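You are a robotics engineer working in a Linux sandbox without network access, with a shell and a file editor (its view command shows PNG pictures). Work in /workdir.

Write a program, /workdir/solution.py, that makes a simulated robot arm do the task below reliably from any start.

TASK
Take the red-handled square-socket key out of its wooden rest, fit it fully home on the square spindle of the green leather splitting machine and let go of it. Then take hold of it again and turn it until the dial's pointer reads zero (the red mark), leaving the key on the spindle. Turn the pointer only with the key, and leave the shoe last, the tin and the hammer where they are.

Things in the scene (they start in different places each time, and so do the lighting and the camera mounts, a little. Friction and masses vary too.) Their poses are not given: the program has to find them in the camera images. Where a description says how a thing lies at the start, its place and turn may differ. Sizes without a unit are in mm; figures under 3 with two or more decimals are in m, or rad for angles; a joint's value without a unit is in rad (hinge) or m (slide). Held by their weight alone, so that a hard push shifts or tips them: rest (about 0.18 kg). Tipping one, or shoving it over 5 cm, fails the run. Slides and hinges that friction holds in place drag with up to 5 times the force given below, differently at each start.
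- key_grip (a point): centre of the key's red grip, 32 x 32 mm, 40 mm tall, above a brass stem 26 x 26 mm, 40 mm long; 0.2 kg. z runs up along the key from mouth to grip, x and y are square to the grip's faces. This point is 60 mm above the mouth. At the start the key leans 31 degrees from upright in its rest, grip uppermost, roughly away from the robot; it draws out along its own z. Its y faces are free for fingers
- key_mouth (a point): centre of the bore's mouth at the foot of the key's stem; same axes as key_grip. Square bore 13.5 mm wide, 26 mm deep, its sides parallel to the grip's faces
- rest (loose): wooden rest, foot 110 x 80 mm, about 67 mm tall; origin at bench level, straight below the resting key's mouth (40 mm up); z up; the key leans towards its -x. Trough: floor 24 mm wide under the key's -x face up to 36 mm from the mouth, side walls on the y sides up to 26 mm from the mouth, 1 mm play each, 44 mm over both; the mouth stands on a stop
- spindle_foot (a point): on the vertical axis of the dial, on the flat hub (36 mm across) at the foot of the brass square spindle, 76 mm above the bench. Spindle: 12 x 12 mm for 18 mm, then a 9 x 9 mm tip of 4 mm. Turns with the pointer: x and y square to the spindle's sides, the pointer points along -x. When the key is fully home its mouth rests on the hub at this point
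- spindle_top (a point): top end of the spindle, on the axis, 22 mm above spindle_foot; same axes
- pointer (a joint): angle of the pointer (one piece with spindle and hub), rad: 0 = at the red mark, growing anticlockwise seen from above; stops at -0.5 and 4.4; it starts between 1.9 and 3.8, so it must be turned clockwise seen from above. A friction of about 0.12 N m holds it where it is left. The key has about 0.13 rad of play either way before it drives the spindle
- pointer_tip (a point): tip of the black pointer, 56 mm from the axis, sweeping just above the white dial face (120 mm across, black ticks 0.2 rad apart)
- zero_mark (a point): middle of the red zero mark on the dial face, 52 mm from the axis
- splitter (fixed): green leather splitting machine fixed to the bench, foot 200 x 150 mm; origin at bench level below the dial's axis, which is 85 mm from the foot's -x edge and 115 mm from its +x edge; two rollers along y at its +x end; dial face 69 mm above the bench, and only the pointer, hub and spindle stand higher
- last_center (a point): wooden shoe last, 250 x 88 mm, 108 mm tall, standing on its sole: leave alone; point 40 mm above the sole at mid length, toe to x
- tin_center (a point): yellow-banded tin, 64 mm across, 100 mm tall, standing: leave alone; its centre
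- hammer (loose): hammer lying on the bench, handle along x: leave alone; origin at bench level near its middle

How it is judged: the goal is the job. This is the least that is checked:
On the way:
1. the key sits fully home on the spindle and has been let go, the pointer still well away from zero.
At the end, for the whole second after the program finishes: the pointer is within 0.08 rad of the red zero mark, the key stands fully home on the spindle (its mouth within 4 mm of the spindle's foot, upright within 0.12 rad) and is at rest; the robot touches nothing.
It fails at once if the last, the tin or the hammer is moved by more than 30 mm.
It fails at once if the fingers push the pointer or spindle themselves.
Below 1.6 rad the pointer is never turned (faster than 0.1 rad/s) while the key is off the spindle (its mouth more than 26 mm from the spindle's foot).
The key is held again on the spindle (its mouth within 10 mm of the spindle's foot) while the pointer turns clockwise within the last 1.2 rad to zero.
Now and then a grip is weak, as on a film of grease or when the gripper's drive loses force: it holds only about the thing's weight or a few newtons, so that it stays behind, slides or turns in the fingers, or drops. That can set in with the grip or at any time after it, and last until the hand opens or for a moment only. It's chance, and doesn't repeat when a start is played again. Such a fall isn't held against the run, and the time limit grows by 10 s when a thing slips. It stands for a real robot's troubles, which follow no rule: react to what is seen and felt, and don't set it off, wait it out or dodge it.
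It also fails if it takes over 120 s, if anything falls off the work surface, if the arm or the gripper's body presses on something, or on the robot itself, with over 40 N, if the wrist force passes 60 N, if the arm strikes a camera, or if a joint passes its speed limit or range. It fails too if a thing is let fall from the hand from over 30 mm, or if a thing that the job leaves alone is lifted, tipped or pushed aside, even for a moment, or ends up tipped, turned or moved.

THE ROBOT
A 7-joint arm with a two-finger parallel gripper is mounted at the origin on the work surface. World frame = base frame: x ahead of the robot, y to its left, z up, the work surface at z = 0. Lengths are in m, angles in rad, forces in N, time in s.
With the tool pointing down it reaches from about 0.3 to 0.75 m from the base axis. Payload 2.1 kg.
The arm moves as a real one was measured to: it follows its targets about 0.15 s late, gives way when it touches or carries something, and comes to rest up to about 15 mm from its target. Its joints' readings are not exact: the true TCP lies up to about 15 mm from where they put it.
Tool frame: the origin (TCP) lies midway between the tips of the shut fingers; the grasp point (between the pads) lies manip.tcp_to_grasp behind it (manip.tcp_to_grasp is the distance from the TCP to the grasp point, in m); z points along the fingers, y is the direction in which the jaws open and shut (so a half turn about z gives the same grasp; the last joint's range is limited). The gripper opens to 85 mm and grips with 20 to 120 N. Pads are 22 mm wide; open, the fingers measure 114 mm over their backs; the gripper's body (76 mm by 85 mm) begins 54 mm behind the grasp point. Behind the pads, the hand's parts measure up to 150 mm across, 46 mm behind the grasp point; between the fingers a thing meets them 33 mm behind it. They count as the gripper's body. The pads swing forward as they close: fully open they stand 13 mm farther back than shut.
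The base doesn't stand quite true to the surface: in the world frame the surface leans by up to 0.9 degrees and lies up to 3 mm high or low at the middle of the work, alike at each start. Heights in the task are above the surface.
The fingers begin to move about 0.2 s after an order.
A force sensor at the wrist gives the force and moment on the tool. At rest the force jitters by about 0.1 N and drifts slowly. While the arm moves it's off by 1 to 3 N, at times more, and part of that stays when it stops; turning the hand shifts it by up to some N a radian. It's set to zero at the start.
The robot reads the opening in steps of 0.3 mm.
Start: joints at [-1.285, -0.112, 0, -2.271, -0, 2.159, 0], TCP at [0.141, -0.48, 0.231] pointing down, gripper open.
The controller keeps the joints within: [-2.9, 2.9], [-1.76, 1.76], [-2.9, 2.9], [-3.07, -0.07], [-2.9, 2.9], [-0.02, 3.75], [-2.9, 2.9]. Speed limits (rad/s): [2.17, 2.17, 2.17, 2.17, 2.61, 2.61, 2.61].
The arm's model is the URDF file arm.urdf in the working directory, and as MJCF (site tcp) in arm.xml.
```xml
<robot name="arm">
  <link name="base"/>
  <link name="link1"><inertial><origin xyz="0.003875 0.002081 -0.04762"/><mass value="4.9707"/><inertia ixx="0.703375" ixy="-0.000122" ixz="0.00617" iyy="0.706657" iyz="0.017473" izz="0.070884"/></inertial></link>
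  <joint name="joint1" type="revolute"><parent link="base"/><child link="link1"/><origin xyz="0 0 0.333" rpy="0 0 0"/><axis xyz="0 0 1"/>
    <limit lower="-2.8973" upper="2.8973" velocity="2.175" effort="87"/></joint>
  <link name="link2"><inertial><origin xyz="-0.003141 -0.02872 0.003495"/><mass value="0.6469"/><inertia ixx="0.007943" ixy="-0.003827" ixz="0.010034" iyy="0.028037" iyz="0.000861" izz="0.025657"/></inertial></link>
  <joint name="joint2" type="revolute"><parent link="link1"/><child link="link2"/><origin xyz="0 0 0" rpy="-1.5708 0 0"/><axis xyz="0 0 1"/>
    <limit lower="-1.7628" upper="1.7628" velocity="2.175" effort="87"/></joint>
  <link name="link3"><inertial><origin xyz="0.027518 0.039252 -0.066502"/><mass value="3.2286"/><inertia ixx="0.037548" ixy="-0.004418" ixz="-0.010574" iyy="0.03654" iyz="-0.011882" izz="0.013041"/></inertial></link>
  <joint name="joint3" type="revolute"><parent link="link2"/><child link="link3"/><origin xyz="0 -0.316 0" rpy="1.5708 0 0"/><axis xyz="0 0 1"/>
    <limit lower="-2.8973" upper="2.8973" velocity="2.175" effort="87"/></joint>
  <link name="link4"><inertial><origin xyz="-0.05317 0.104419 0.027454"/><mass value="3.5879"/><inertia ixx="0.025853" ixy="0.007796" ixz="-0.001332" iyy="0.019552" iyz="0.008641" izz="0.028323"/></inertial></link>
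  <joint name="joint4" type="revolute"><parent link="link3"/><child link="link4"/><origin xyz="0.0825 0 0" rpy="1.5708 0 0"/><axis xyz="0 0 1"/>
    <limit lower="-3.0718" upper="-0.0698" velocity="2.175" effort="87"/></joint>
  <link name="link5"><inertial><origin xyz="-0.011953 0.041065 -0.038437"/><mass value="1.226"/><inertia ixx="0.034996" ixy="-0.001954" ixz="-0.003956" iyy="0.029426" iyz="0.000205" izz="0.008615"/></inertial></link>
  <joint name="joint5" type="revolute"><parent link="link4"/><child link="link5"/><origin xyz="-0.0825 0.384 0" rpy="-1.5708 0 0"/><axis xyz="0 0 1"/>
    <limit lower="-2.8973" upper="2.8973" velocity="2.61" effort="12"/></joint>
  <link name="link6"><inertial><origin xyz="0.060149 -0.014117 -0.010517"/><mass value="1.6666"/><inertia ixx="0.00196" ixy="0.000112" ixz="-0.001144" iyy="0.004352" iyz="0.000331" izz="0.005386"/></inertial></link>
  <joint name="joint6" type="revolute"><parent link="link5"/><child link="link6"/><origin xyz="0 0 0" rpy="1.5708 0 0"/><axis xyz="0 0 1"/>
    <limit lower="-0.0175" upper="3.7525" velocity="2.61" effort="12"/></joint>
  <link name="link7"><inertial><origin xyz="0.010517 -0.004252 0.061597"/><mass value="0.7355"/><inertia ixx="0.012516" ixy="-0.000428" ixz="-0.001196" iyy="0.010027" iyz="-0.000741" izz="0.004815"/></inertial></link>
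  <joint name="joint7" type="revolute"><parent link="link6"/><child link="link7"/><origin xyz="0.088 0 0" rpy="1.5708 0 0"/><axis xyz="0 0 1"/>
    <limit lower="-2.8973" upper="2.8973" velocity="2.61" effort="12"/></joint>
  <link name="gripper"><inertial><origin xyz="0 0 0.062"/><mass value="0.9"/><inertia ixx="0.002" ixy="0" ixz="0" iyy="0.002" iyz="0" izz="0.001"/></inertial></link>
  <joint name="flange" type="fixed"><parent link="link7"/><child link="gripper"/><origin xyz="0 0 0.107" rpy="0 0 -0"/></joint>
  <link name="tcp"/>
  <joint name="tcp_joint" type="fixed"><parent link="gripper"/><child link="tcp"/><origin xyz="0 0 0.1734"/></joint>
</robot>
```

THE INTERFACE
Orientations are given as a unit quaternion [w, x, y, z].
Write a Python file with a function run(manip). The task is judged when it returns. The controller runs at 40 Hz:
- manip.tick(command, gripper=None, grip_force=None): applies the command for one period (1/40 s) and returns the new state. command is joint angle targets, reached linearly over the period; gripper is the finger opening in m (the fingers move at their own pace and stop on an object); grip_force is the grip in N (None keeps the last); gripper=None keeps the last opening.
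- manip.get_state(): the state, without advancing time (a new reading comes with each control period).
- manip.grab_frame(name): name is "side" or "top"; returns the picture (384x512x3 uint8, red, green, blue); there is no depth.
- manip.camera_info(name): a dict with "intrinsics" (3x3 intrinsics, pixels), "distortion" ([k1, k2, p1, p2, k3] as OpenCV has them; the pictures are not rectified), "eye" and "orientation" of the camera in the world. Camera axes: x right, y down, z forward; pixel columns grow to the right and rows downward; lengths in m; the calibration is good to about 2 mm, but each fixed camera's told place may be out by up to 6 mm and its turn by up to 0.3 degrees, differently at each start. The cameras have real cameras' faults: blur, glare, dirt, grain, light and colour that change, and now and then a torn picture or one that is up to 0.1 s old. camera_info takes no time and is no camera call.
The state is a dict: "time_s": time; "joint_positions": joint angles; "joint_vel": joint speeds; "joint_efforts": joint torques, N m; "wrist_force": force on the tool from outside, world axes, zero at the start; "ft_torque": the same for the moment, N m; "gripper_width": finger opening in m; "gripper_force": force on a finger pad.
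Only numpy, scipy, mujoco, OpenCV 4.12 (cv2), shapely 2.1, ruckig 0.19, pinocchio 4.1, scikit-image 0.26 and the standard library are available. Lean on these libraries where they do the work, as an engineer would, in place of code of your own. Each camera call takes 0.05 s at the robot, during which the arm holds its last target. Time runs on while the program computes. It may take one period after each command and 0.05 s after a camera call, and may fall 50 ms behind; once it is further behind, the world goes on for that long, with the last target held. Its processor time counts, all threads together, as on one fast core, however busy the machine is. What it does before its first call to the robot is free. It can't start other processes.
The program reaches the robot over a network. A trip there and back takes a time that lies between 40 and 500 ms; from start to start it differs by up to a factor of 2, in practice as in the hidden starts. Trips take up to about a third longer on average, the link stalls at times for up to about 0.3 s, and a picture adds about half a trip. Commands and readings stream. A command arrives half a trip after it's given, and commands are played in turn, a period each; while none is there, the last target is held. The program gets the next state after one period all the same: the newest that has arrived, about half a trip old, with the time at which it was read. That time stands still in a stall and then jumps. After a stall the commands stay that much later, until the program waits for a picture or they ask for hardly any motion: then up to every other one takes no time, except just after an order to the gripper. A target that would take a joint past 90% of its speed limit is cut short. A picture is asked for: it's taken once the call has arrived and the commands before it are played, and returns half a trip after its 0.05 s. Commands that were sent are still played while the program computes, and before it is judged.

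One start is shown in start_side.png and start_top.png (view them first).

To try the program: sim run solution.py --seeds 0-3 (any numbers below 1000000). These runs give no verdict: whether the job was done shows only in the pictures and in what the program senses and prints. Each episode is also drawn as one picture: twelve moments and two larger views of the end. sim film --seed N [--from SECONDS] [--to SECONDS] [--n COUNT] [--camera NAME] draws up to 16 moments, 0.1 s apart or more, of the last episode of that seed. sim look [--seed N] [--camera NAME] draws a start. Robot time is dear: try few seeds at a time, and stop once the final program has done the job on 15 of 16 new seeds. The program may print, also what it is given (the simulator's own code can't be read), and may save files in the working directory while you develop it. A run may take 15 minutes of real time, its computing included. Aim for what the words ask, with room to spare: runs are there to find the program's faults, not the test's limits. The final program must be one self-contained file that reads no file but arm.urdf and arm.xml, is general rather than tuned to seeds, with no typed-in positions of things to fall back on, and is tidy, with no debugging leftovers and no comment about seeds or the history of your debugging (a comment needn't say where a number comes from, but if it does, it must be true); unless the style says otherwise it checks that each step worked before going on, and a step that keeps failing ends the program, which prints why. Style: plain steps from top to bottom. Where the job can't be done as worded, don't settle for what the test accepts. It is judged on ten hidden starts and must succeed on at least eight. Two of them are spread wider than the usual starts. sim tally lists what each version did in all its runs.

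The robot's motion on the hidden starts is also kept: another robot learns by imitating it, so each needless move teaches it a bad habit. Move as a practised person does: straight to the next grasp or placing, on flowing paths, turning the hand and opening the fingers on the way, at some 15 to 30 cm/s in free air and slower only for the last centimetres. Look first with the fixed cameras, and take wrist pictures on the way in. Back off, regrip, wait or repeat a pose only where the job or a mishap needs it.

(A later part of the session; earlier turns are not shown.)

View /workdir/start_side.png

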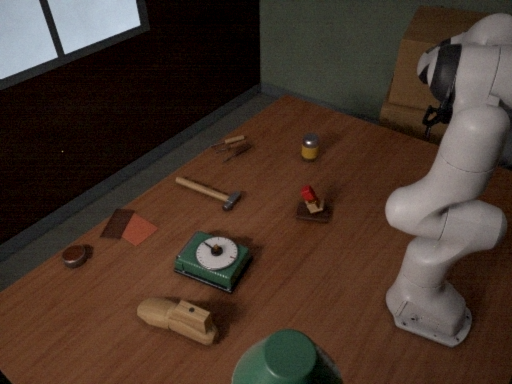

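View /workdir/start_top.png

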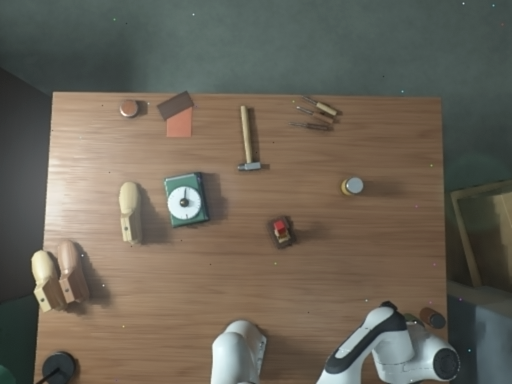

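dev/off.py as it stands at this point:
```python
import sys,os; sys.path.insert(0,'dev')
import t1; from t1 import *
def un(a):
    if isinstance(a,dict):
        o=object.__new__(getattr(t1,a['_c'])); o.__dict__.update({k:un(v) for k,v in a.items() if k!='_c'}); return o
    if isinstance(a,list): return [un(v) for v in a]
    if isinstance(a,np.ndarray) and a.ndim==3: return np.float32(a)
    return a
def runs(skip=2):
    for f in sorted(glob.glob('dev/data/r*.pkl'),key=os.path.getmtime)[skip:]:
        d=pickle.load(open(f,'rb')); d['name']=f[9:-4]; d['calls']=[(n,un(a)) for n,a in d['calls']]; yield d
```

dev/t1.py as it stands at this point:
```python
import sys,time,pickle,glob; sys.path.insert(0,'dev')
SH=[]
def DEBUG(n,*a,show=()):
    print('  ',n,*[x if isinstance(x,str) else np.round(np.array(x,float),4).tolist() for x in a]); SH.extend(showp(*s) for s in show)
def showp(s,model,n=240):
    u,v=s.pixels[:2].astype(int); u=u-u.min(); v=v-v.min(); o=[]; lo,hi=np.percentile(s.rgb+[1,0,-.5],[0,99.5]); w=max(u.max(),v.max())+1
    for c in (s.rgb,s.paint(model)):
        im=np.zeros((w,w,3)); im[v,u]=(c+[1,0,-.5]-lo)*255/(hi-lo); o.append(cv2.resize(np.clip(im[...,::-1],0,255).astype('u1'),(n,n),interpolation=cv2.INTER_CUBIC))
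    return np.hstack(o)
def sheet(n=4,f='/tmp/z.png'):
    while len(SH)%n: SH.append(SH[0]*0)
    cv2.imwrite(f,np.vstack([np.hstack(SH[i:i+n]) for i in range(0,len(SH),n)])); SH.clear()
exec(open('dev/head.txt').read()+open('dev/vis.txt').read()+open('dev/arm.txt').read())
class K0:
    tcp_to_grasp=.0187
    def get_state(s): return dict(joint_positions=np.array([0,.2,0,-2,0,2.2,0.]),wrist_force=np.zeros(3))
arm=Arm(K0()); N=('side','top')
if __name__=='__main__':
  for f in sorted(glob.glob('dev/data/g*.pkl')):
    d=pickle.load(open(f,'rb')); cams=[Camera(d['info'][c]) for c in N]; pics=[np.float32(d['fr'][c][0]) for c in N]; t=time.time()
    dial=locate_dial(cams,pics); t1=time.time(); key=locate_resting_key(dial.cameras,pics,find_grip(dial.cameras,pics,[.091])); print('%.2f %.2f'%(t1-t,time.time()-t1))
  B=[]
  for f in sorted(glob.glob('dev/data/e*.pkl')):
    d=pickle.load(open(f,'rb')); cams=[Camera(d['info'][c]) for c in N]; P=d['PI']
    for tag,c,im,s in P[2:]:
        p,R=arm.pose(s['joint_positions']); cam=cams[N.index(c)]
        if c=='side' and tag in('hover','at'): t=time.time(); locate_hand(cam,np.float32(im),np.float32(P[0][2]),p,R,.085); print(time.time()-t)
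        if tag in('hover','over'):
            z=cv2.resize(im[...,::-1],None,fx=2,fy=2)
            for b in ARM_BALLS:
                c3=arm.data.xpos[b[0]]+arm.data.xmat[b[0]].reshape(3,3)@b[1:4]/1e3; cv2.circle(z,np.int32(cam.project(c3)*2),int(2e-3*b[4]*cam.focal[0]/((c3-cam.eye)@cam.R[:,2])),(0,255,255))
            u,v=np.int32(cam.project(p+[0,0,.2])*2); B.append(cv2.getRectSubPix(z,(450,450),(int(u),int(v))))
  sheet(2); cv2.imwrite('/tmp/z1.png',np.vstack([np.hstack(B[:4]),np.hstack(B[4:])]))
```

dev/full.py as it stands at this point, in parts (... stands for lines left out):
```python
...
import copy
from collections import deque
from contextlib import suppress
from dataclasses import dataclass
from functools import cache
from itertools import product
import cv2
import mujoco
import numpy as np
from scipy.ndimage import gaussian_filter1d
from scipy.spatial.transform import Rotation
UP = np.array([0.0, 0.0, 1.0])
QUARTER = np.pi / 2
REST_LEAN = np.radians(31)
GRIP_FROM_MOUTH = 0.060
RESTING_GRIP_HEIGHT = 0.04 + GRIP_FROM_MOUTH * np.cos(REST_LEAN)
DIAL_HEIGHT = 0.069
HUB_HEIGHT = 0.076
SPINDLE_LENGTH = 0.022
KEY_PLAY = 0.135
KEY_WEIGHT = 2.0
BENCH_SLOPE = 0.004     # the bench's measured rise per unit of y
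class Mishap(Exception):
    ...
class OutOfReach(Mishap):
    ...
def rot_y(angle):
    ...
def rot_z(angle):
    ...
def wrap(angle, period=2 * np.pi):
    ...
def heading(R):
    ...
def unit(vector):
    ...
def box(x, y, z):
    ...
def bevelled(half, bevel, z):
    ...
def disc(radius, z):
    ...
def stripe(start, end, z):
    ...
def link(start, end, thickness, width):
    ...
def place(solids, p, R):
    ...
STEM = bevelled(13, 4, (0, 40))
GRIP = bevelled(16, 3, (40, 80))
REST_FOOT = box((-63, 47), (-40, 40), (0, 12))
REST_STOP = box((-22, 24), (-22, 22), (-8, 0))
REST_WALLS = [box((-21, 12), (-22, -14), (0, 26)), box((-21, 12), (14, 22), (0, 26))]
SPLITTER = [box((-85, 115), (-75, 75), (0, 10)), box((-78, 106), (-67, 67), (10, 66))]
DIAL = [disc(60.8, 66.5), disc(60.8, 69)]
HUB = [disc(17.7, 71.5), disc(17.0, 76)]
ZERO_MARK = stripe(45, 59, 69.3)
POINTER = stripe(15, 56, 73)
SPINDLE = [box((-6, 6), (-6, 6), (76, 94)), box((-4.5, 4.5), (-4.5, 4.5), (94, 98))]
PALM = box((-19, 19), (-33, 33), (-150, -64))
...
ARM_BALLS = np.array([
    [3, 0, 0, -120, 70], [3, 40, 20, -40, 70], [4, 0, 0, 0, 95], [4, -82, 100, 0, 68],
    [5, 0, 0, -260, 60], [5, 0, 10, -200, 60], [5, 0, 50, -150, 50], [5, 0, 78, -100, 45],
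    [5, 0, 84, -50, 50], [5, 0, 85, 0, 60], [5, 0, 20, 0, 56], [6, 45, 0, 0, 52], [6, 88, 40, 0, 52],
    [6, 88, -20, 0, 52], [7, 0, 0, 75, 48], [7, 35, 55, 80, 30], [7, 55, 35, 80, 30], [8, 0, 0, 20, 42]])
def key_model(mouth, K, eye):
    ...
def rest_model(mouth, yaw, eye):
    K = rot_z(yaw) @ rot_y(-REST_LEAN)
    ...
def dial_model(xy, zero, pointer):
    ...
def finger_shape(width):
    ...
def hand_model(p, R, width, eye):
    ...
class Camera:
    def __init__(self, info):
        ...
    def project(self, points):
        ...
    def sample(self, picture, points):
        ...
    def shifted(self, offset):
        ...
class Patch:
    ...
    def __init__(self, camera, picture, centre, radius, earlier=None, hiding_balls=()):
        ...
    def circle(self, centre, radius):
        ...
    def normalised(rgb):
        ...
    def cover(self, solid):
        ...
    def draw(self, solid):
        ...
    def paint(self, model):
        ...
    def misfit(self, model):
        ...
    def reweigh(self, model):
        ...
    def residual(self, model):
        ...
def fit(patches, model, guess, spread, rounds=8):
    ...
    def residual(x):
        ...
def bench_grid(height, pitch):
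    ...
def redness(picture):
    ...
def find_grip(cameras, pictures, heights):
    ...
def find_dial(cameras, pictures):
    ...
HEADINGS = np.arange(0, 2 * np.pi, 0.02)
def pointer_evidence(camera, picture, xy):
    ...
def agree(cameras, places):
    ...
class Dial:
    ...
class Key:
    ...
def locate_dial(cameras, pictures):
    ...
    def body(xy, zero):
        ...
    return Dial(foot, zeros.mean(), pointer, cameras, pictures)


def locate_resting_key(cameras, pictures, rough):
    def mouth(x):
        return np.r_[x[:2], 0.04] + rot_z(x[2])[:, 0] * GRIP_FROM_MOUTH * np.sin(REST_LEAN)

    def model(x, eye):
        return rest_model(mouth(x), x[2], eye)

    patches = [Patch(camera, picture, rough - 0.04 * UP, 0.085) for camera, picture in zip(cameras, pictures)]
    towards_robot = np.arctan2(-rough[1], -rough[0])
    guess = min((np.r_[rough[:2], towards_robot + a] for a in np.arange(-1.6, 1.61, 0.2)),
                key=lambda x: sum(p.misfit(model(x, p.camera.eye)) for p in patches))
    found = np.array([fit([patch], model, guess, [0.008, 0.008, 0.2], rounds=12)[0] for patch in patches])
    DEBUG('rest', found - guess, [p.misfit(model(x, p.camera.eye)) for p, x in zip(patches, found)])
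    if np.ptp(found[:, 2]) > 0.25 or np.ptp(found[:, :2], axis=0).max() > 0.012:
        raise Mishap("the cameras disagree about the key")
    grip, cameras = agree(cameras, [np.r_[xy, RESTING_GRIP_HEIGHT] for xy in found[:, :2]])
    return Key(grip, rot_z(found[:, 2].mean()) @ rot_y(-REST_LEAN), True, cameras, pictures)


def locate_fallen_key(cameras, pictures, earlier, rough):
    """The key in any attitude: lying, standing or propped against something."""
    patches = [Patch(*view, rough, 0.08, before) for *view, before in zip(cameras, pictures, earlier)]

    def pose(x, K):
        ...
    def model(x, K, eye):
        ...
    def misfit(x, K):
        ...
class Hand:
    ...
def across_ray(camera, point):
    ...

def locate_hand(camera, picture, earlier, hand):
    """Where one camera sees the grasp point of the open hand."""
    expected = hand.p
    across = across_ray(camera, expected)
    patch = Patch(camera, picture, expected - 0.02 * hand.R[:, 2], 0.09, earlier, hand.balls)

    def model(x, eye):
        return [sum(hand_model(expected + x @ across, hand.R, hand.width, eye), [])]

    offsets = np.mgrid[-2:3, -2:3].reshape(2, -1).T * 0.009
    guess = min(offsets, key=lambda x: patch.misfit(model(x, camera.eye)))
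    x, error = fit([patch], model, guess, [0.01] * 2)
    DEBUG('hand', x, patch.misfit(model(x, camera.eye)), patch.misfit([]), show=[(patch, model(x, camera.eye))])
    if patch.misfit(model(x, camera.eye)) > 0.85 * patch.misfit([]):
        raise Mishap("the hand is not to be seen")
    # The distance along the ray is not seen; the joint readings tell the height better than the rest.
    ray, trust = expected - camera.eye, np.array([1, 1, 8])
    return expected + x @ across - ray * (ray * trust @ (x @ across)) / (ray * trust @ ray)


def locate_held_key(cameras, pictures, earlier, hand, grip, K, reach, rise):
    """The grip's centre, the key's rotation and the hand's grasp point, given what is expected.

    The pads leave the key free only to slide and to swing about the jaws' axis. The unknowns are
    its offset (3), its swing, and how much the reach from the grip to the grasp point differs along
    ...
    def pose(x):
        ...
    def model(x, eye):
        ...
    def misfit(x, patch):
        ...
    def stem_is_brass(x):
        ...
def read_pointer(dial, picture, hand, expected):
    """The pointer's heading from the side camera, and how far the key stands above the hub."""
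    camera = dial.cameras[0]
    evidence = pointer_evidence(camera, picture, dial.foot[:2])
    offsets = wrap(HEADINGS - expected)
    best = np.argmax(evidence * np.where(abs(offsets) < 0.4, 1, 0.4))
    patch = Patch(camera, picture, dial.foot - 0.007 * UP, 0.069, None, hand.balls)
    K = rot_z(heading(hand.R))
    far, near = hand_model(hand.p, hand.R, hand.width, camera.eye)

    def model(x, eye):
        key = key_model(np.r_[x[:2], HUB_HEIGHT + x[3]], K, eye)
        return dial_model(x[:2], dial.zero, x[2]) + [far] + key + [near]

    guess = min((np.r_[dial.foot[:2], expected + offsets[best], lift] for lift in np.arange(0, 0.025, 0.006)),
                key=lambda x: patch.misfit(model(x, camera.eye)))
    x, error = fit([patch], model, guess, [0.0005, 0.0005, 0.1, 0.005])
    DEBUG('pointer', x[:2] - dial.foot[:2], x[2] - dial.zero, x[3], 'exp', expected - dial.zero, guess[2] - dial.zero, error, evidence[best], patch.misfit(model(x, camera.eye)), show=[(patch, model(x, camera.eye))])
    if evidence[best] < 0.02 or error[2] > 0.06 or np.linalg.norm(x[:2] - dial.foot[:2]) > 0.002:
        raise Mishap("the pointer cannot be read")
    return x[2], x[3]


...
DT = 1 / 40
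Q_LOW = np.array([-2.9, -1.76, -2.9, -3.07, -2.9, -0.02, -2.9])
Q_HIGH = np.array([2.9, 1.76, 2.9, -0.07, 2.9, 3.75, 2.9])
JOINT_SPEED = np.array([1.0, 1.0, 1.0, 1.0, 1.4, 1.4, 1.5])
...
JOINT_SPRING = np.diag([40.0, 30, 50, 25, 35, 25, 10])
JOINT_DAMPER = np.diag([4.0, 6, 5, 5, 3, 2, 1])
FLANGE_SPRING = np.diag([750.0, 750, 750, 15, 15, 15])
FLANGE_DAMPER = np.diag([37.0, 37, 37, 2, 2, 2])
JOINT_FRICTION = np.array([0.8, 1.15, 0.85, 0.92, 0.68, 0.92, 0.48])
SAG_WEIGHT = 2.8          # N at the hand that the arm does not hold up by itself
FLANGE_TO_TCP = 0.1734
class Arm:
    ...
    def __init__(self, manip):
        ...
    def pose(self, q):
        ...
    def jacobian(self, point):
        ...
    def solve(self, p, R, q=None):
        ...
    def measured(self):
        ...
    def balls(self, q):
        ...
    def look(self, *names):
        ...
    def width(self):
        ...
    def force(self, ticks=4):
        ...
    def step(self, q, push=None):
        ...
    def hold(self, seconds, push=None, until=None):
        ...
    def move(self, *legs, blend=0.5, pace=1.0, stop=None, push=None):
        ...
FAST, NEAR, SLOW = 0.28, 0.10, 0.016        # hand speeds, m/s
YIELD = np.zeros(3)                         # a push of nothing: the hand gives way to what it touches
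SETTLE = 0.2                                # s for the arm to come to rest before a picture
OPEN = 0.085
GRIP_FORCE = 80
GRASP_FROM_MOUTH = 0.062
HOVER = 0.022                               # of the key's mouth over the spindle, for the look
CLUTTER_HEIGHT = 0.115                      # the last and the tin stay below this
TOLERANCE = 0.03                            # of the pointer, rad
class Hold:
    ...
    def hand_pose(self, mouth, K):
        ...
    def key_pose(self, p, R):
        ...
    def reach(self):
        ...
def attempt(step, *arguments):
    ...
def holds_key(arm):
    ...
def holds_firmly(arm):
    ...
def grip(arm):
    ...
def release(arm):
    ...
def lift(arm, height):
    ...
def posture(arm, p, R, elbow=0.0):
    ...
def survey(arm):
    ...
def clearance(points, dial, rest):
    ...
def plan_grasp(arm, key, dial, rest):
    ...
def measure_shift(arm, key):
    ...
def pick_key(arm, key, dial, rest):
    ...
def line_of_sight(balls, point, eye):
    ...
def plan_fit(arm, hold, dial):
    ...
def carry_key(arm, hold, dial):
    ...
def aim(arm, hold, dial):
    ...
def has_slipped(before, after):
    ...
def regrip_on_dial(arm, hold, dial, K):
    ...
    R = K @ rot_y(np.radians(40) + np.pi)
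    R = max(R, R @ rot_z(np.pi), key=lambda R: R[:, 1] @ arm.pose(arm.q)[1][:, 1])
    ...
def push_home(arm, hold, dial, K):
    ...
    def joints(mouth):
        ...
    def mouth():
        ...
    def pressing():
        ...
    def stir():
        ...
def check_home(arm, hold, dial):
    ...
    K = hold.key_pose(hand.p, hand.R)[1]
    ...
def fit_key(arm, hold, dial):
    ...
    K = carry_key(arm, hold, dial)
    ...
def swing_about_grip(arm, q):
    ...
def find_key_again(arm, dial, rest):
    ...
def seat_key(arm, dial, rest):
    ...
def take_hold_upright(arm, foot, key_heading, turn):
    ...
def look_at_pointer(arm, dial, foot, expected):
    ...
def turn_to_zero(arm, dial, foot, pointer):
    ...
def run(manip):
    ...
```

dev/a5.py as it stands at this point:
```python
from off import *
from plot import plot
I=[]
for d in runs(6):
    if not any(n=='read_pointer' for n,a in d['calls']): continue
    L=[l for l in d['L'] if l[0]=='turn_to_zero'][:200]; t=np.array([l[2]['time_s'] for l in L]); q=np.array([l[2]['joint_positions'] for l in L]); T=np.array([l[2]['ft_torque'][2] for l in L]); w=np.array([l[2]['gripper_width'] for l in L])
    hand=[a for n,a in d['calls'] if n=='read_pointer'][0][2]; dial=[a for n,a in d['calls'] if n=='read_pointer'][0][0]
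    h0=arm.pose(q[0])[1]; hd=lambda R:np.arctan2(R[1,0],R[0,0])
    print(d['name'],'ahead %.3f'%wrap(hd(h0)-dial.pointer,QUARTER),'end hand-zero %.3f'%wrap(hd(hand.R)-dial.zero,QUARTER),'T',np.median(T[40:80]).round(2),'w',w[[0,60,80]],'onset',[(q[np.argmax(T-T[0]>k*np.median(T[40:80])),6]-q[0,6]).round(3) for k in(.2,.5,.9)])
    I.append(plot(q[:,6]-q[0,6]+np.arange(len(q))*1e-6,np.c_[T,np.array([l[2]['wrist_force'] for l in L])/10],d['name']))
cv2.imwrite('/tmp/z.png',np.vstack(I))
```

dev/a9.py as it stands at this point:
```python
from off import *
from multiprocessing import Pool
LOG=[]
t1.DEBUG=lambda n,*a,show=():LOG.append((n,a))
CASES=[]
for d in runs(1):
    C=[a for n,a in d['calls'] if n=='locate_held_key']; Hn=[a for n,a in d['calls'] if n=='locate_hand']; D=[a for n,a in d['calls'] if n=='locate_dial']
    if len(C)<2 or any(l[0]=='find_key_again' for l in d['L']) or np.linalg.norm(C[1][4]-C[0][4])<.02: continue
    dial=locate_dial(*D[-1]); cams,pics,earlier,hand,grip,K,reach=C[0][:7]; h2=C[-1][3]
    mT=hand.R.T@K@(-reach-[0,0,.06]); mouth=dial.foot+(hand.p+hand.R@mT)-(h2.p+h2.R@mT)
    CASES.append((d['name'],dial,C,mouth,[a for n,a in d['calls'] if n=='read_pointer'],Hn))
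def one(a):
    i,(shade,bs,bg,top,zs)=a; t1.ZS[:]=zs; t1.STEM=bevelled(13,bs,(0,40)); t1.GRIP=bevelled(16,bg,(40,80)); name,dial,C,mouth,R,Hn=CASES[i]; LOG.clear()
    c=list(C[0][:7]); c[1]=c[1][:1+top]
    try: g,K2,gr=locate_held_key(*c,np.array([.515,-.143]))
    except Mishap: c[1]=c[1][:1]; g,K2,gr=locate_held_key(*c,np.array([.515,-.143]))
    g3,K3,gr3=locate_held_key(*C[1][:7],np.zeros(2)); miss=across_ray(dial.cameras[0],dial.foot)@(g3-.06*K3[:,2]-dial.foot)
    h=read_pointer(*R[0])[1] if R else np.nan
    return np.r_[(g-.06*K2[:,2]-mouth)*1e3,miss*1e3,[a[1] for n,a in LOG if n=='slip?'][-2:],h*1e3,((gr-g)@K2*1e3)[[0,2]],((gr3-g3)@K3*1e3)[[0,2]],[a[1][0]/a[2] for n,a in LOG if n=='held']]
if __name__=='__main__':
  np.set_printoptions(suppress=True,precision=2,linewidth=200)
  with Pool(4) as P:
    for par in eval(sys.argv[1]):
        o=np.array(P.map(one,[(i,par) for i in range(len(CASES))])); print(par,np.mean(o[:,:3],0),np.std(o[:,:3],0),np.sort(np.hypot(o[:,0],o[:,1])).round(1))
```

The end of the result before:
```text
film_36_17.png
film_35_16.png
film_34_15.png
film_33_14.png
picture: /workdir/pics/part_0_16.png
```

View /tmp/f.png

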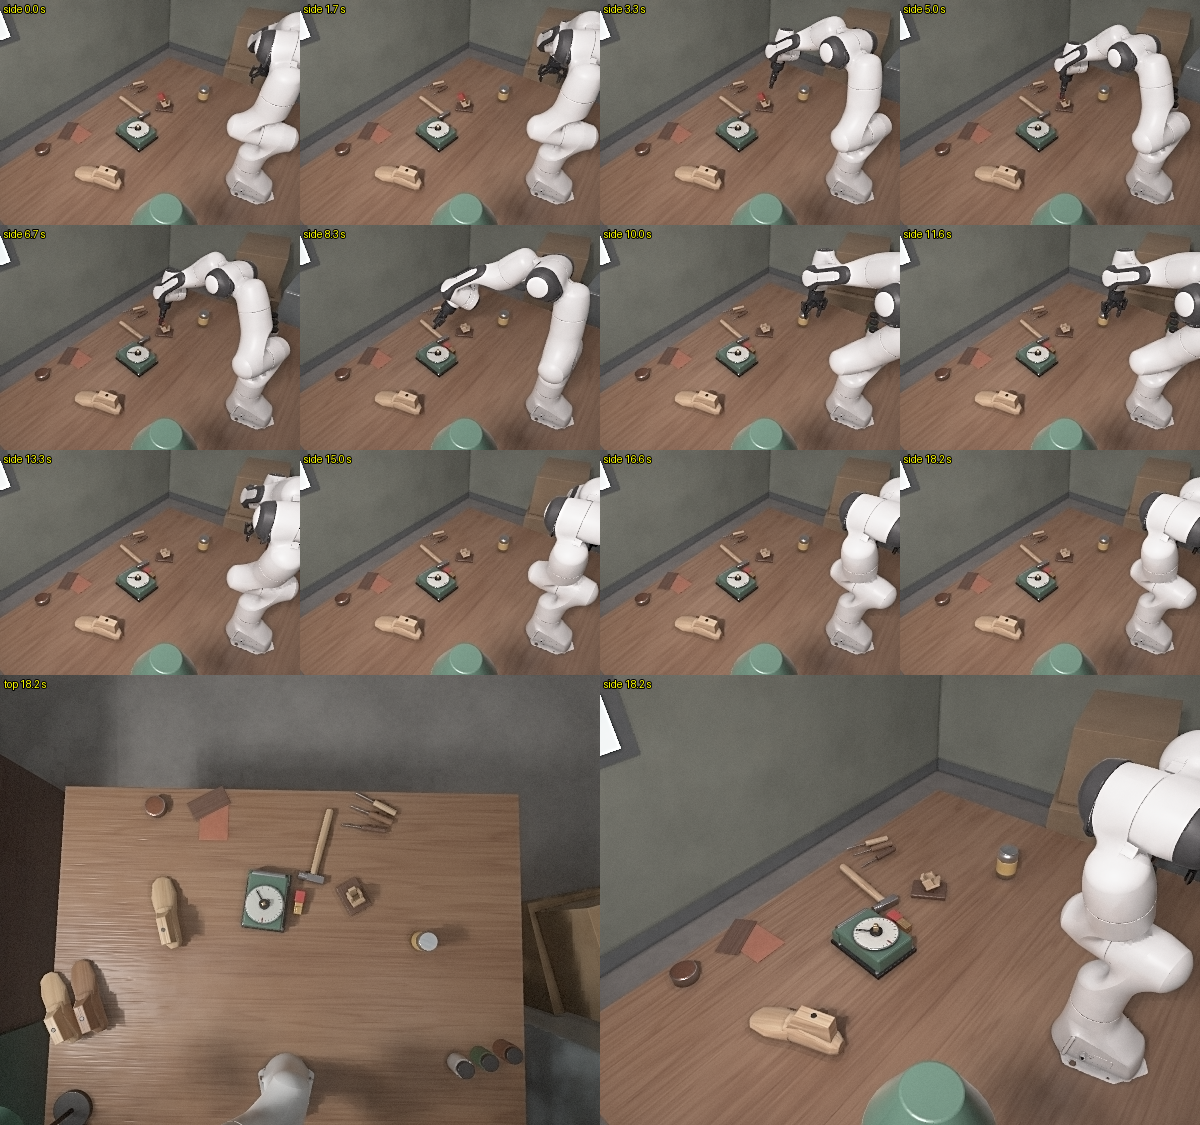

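```bash
cd /workdir; python - <<'E'
s=open('dev/vis.txt').read()
a=s.index("    def model(x, eye):\n        key = key_model(np.r_[x[:2], HUB"); 
s=s[:a]+'''    def model(x, eye):
        key = key_model(dial.foot + x[1:] @ across, K, eye)
        return dial_model(dial.foot[:2], dial.zero, x[0]) + [far] + key + [near]

    guess = min((np.r_[expected + offsets[best], across @ UP * lift] for lift in np.arange(0, 0.025, 0.006)),
                key=lambda x: patch.misfit(model(x, camera.eye)))
    x, error = fit([patch], model, guess, [0.1, 0.004, 0.004])
    DEBUG('pointer', x[0] - dial.zero, x[1:], 'exp', expected - dial.zero, guess[0] - dial.zero, error[0], evidence[best], patch.misfit(model(x, camera.eye)), show=[(patch, model(x, camera.eye))])
    if evidence[best] < 0.02 or error[0] > 0.06 or abs(x[0] - guess[0]) > 0.1:
        raise Mishap("the pointer cannot be read")
    return x[0], np.linalg.norm(x[1:])


'''
s=s.replace("    K = rot_z(heading(hand.R))\n","    K, across = rot_z(heading(hand.R)), across_ray(camera, dial.foot)\n").replace("and how far the key stands above the hub","and how far from home the key is seen")
open('dev/vis.txt','w').write(s)
E
cat > dev/a13.py <<'E'
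from off import *
t1.DEBUG=lambda *a,**k:None
np.set_printoptions(suppress=True,precision=3,linewidth=200)
def ridge(cam,im,xy,z,r0,r1,around,feat):
    A=around+np.arange(-.35,.351,.004); r=np.arange(r0,r1,.001); P=np.r_[xy,z]+np.stack([np.cos(A),np.sin(A),0*A],-1)[:,None]*r[:,None]; uv=cam.project(P).astype('f4')
    v=feat(cv2.remap(im,uv[...,0],uv[...,1],cv2.INTER_CUBIC)).mean(1); l=gaussian_filter1d(v,25)-gaussian_filter1d(v,8); return A[l.argmax()]
O=[]
for d in runs(2):
    R=[a for n,a in d['calls'] if n=='read_pointer']; AU=[p for p in d['PI'] if p[0]=='AUDIT']
    if not AU: continue
    dial=locate_dial(*[a for n,a in d['calls'] if n=='locate_dial'][-1]); lum=lambda v:v.sum(-1); xy=dial.foot[:2]; z=dial.zero
    n=2 if len(R)>1 else 1
    rd=[read_pointer(dial,*a[1:3],z) for a in R[-n:]]; rd=rd*(3-n)
    o=[rd[0][0],rd[1][0],ridge(dial.cameras[0],R[-n][1],xy,.073,.028,.046,z,lum),ridge(dial.cameras[0],np.float32(AU[0][2]),xy,.073,.028,.046,z,lum),ridge(dial.cameras[1],np.float32(AU[1][2]),xy,.073,.03,.046,z,lum),
       ridge(dial.cameras[0],dial.pictures[0],xy,.069,.047,.056,z,lambda v:v[...,1]),ridge(dial.cameras[1],dial.pictures[1],xy,.069,.047,.056,z,lambda v:v[...,1])]
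    O.append(np.array(o)-z); print(d['name'],O[-1],'%.1f %.1f'%(rd[0][1]*1e3,rd[1][1]*1e3))
    for cam,p in zip(dial.cameras,AU):
        a=np.arange(-.065,.065,.0005); g=np.stack(np.meshgrid(a,a),-1); uv=cam.project(np.r_[xy,.071]+np.pad(g,((0,0),(0,0),(0,1)))@rot_z(z).T).astype('f4'); v=cv2.remap(np.float32(p[2]),uv[...,0],uv[...,1],cv2.INTER_CUBIC); v=np.uint8(np.clip(v*255/np.percentile(v,98),0,255))[...,::-1].copy(); cv2.line(v,(250,130),(260,130),(255,0,0)); SH.append(v)
O=np.array(O); print((O-O[:,[4]]).mean(0),(O-O[:,[4]]).std(0),O[:,5:].mean(0),O[:,5:].std(0)); sheet(6)
E
OMP_NUM_THREADS=1 python dev/a13.py
```

View /tmp/z.png

```text
r8524255149 [ 0.168  0.168  0.166  0.17   0.15   0.022 -0.002] 3.9 3.9
r8524257549 [0.124 0.124 0.138 0.138 0.114 0.034 0.002] 0.9 0.9
r8524273482 [ 0.148  0.148  0.146  0.146  0.154 -0.002  0.002] 2.7 2.7
r8524382866 [0.195 0.195 0.186 0.186 0.174 0.01  0.002] 1.3 1.3
r8972121695 [-0.013 -0.013 -0.006 -0.006 -0.062  0.05  -0.022] 0.8 1.2
r8973008133 [-0.027 -0.027 -0.026 -0.026 -0.022  0.01  -0.002] 1.9 0.8
r8972987741 [-0.027 -0.025 -0.022 -0.022 -0.03   0.014 -0.01 ] 3.2 1.6
r9342531650 [-0.004 -0.004 -0.002 -0.002  0.018  0.01  -0.014] 1.8 1.1
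r9342298173 [0.015 0.016 0.014 0.018 0.034 0.002 0.006] 1.1 1.1
r9342205228 [-0.025 -0.023 -0.026 -0.022 -0.046  0.046 -0.002] 1.5 1.9
r9341623885 [ 0.007  0.007  0.01   0.01   0.034  0.01  -0.01 ] 4.1 0.6
r9406732250 [-0.018 -0.017 -0.018 -0.018 -0.034  0.034 -0.006] 2.4 1.2
r9399200999 [-0.006 -0.008 -0.014 -0.014 -0.006  0.006 -0.01 ] 2.2 1.1
r9679513676 [-0.032 -0.033 -0.058 -0.062 -0.066  0.03  -0.002] 1.7 1.0
r9776588500 [-0.006 -0.005 -0.006 -0.006 -0.022  0.01  -0.014] 2.9 2.4
r9840129401 [0.016 0.015 0.026 0.03  0.026 0.014 0.006] 0.9 1.3
[ 0.006  0.006  0.006  0.007  0.    -0.007 -0.031] [0.02  0.02  0.02  0.02  0.    0.084 0.074] [ 0.019 -0.005] [0.015 0.008]
```

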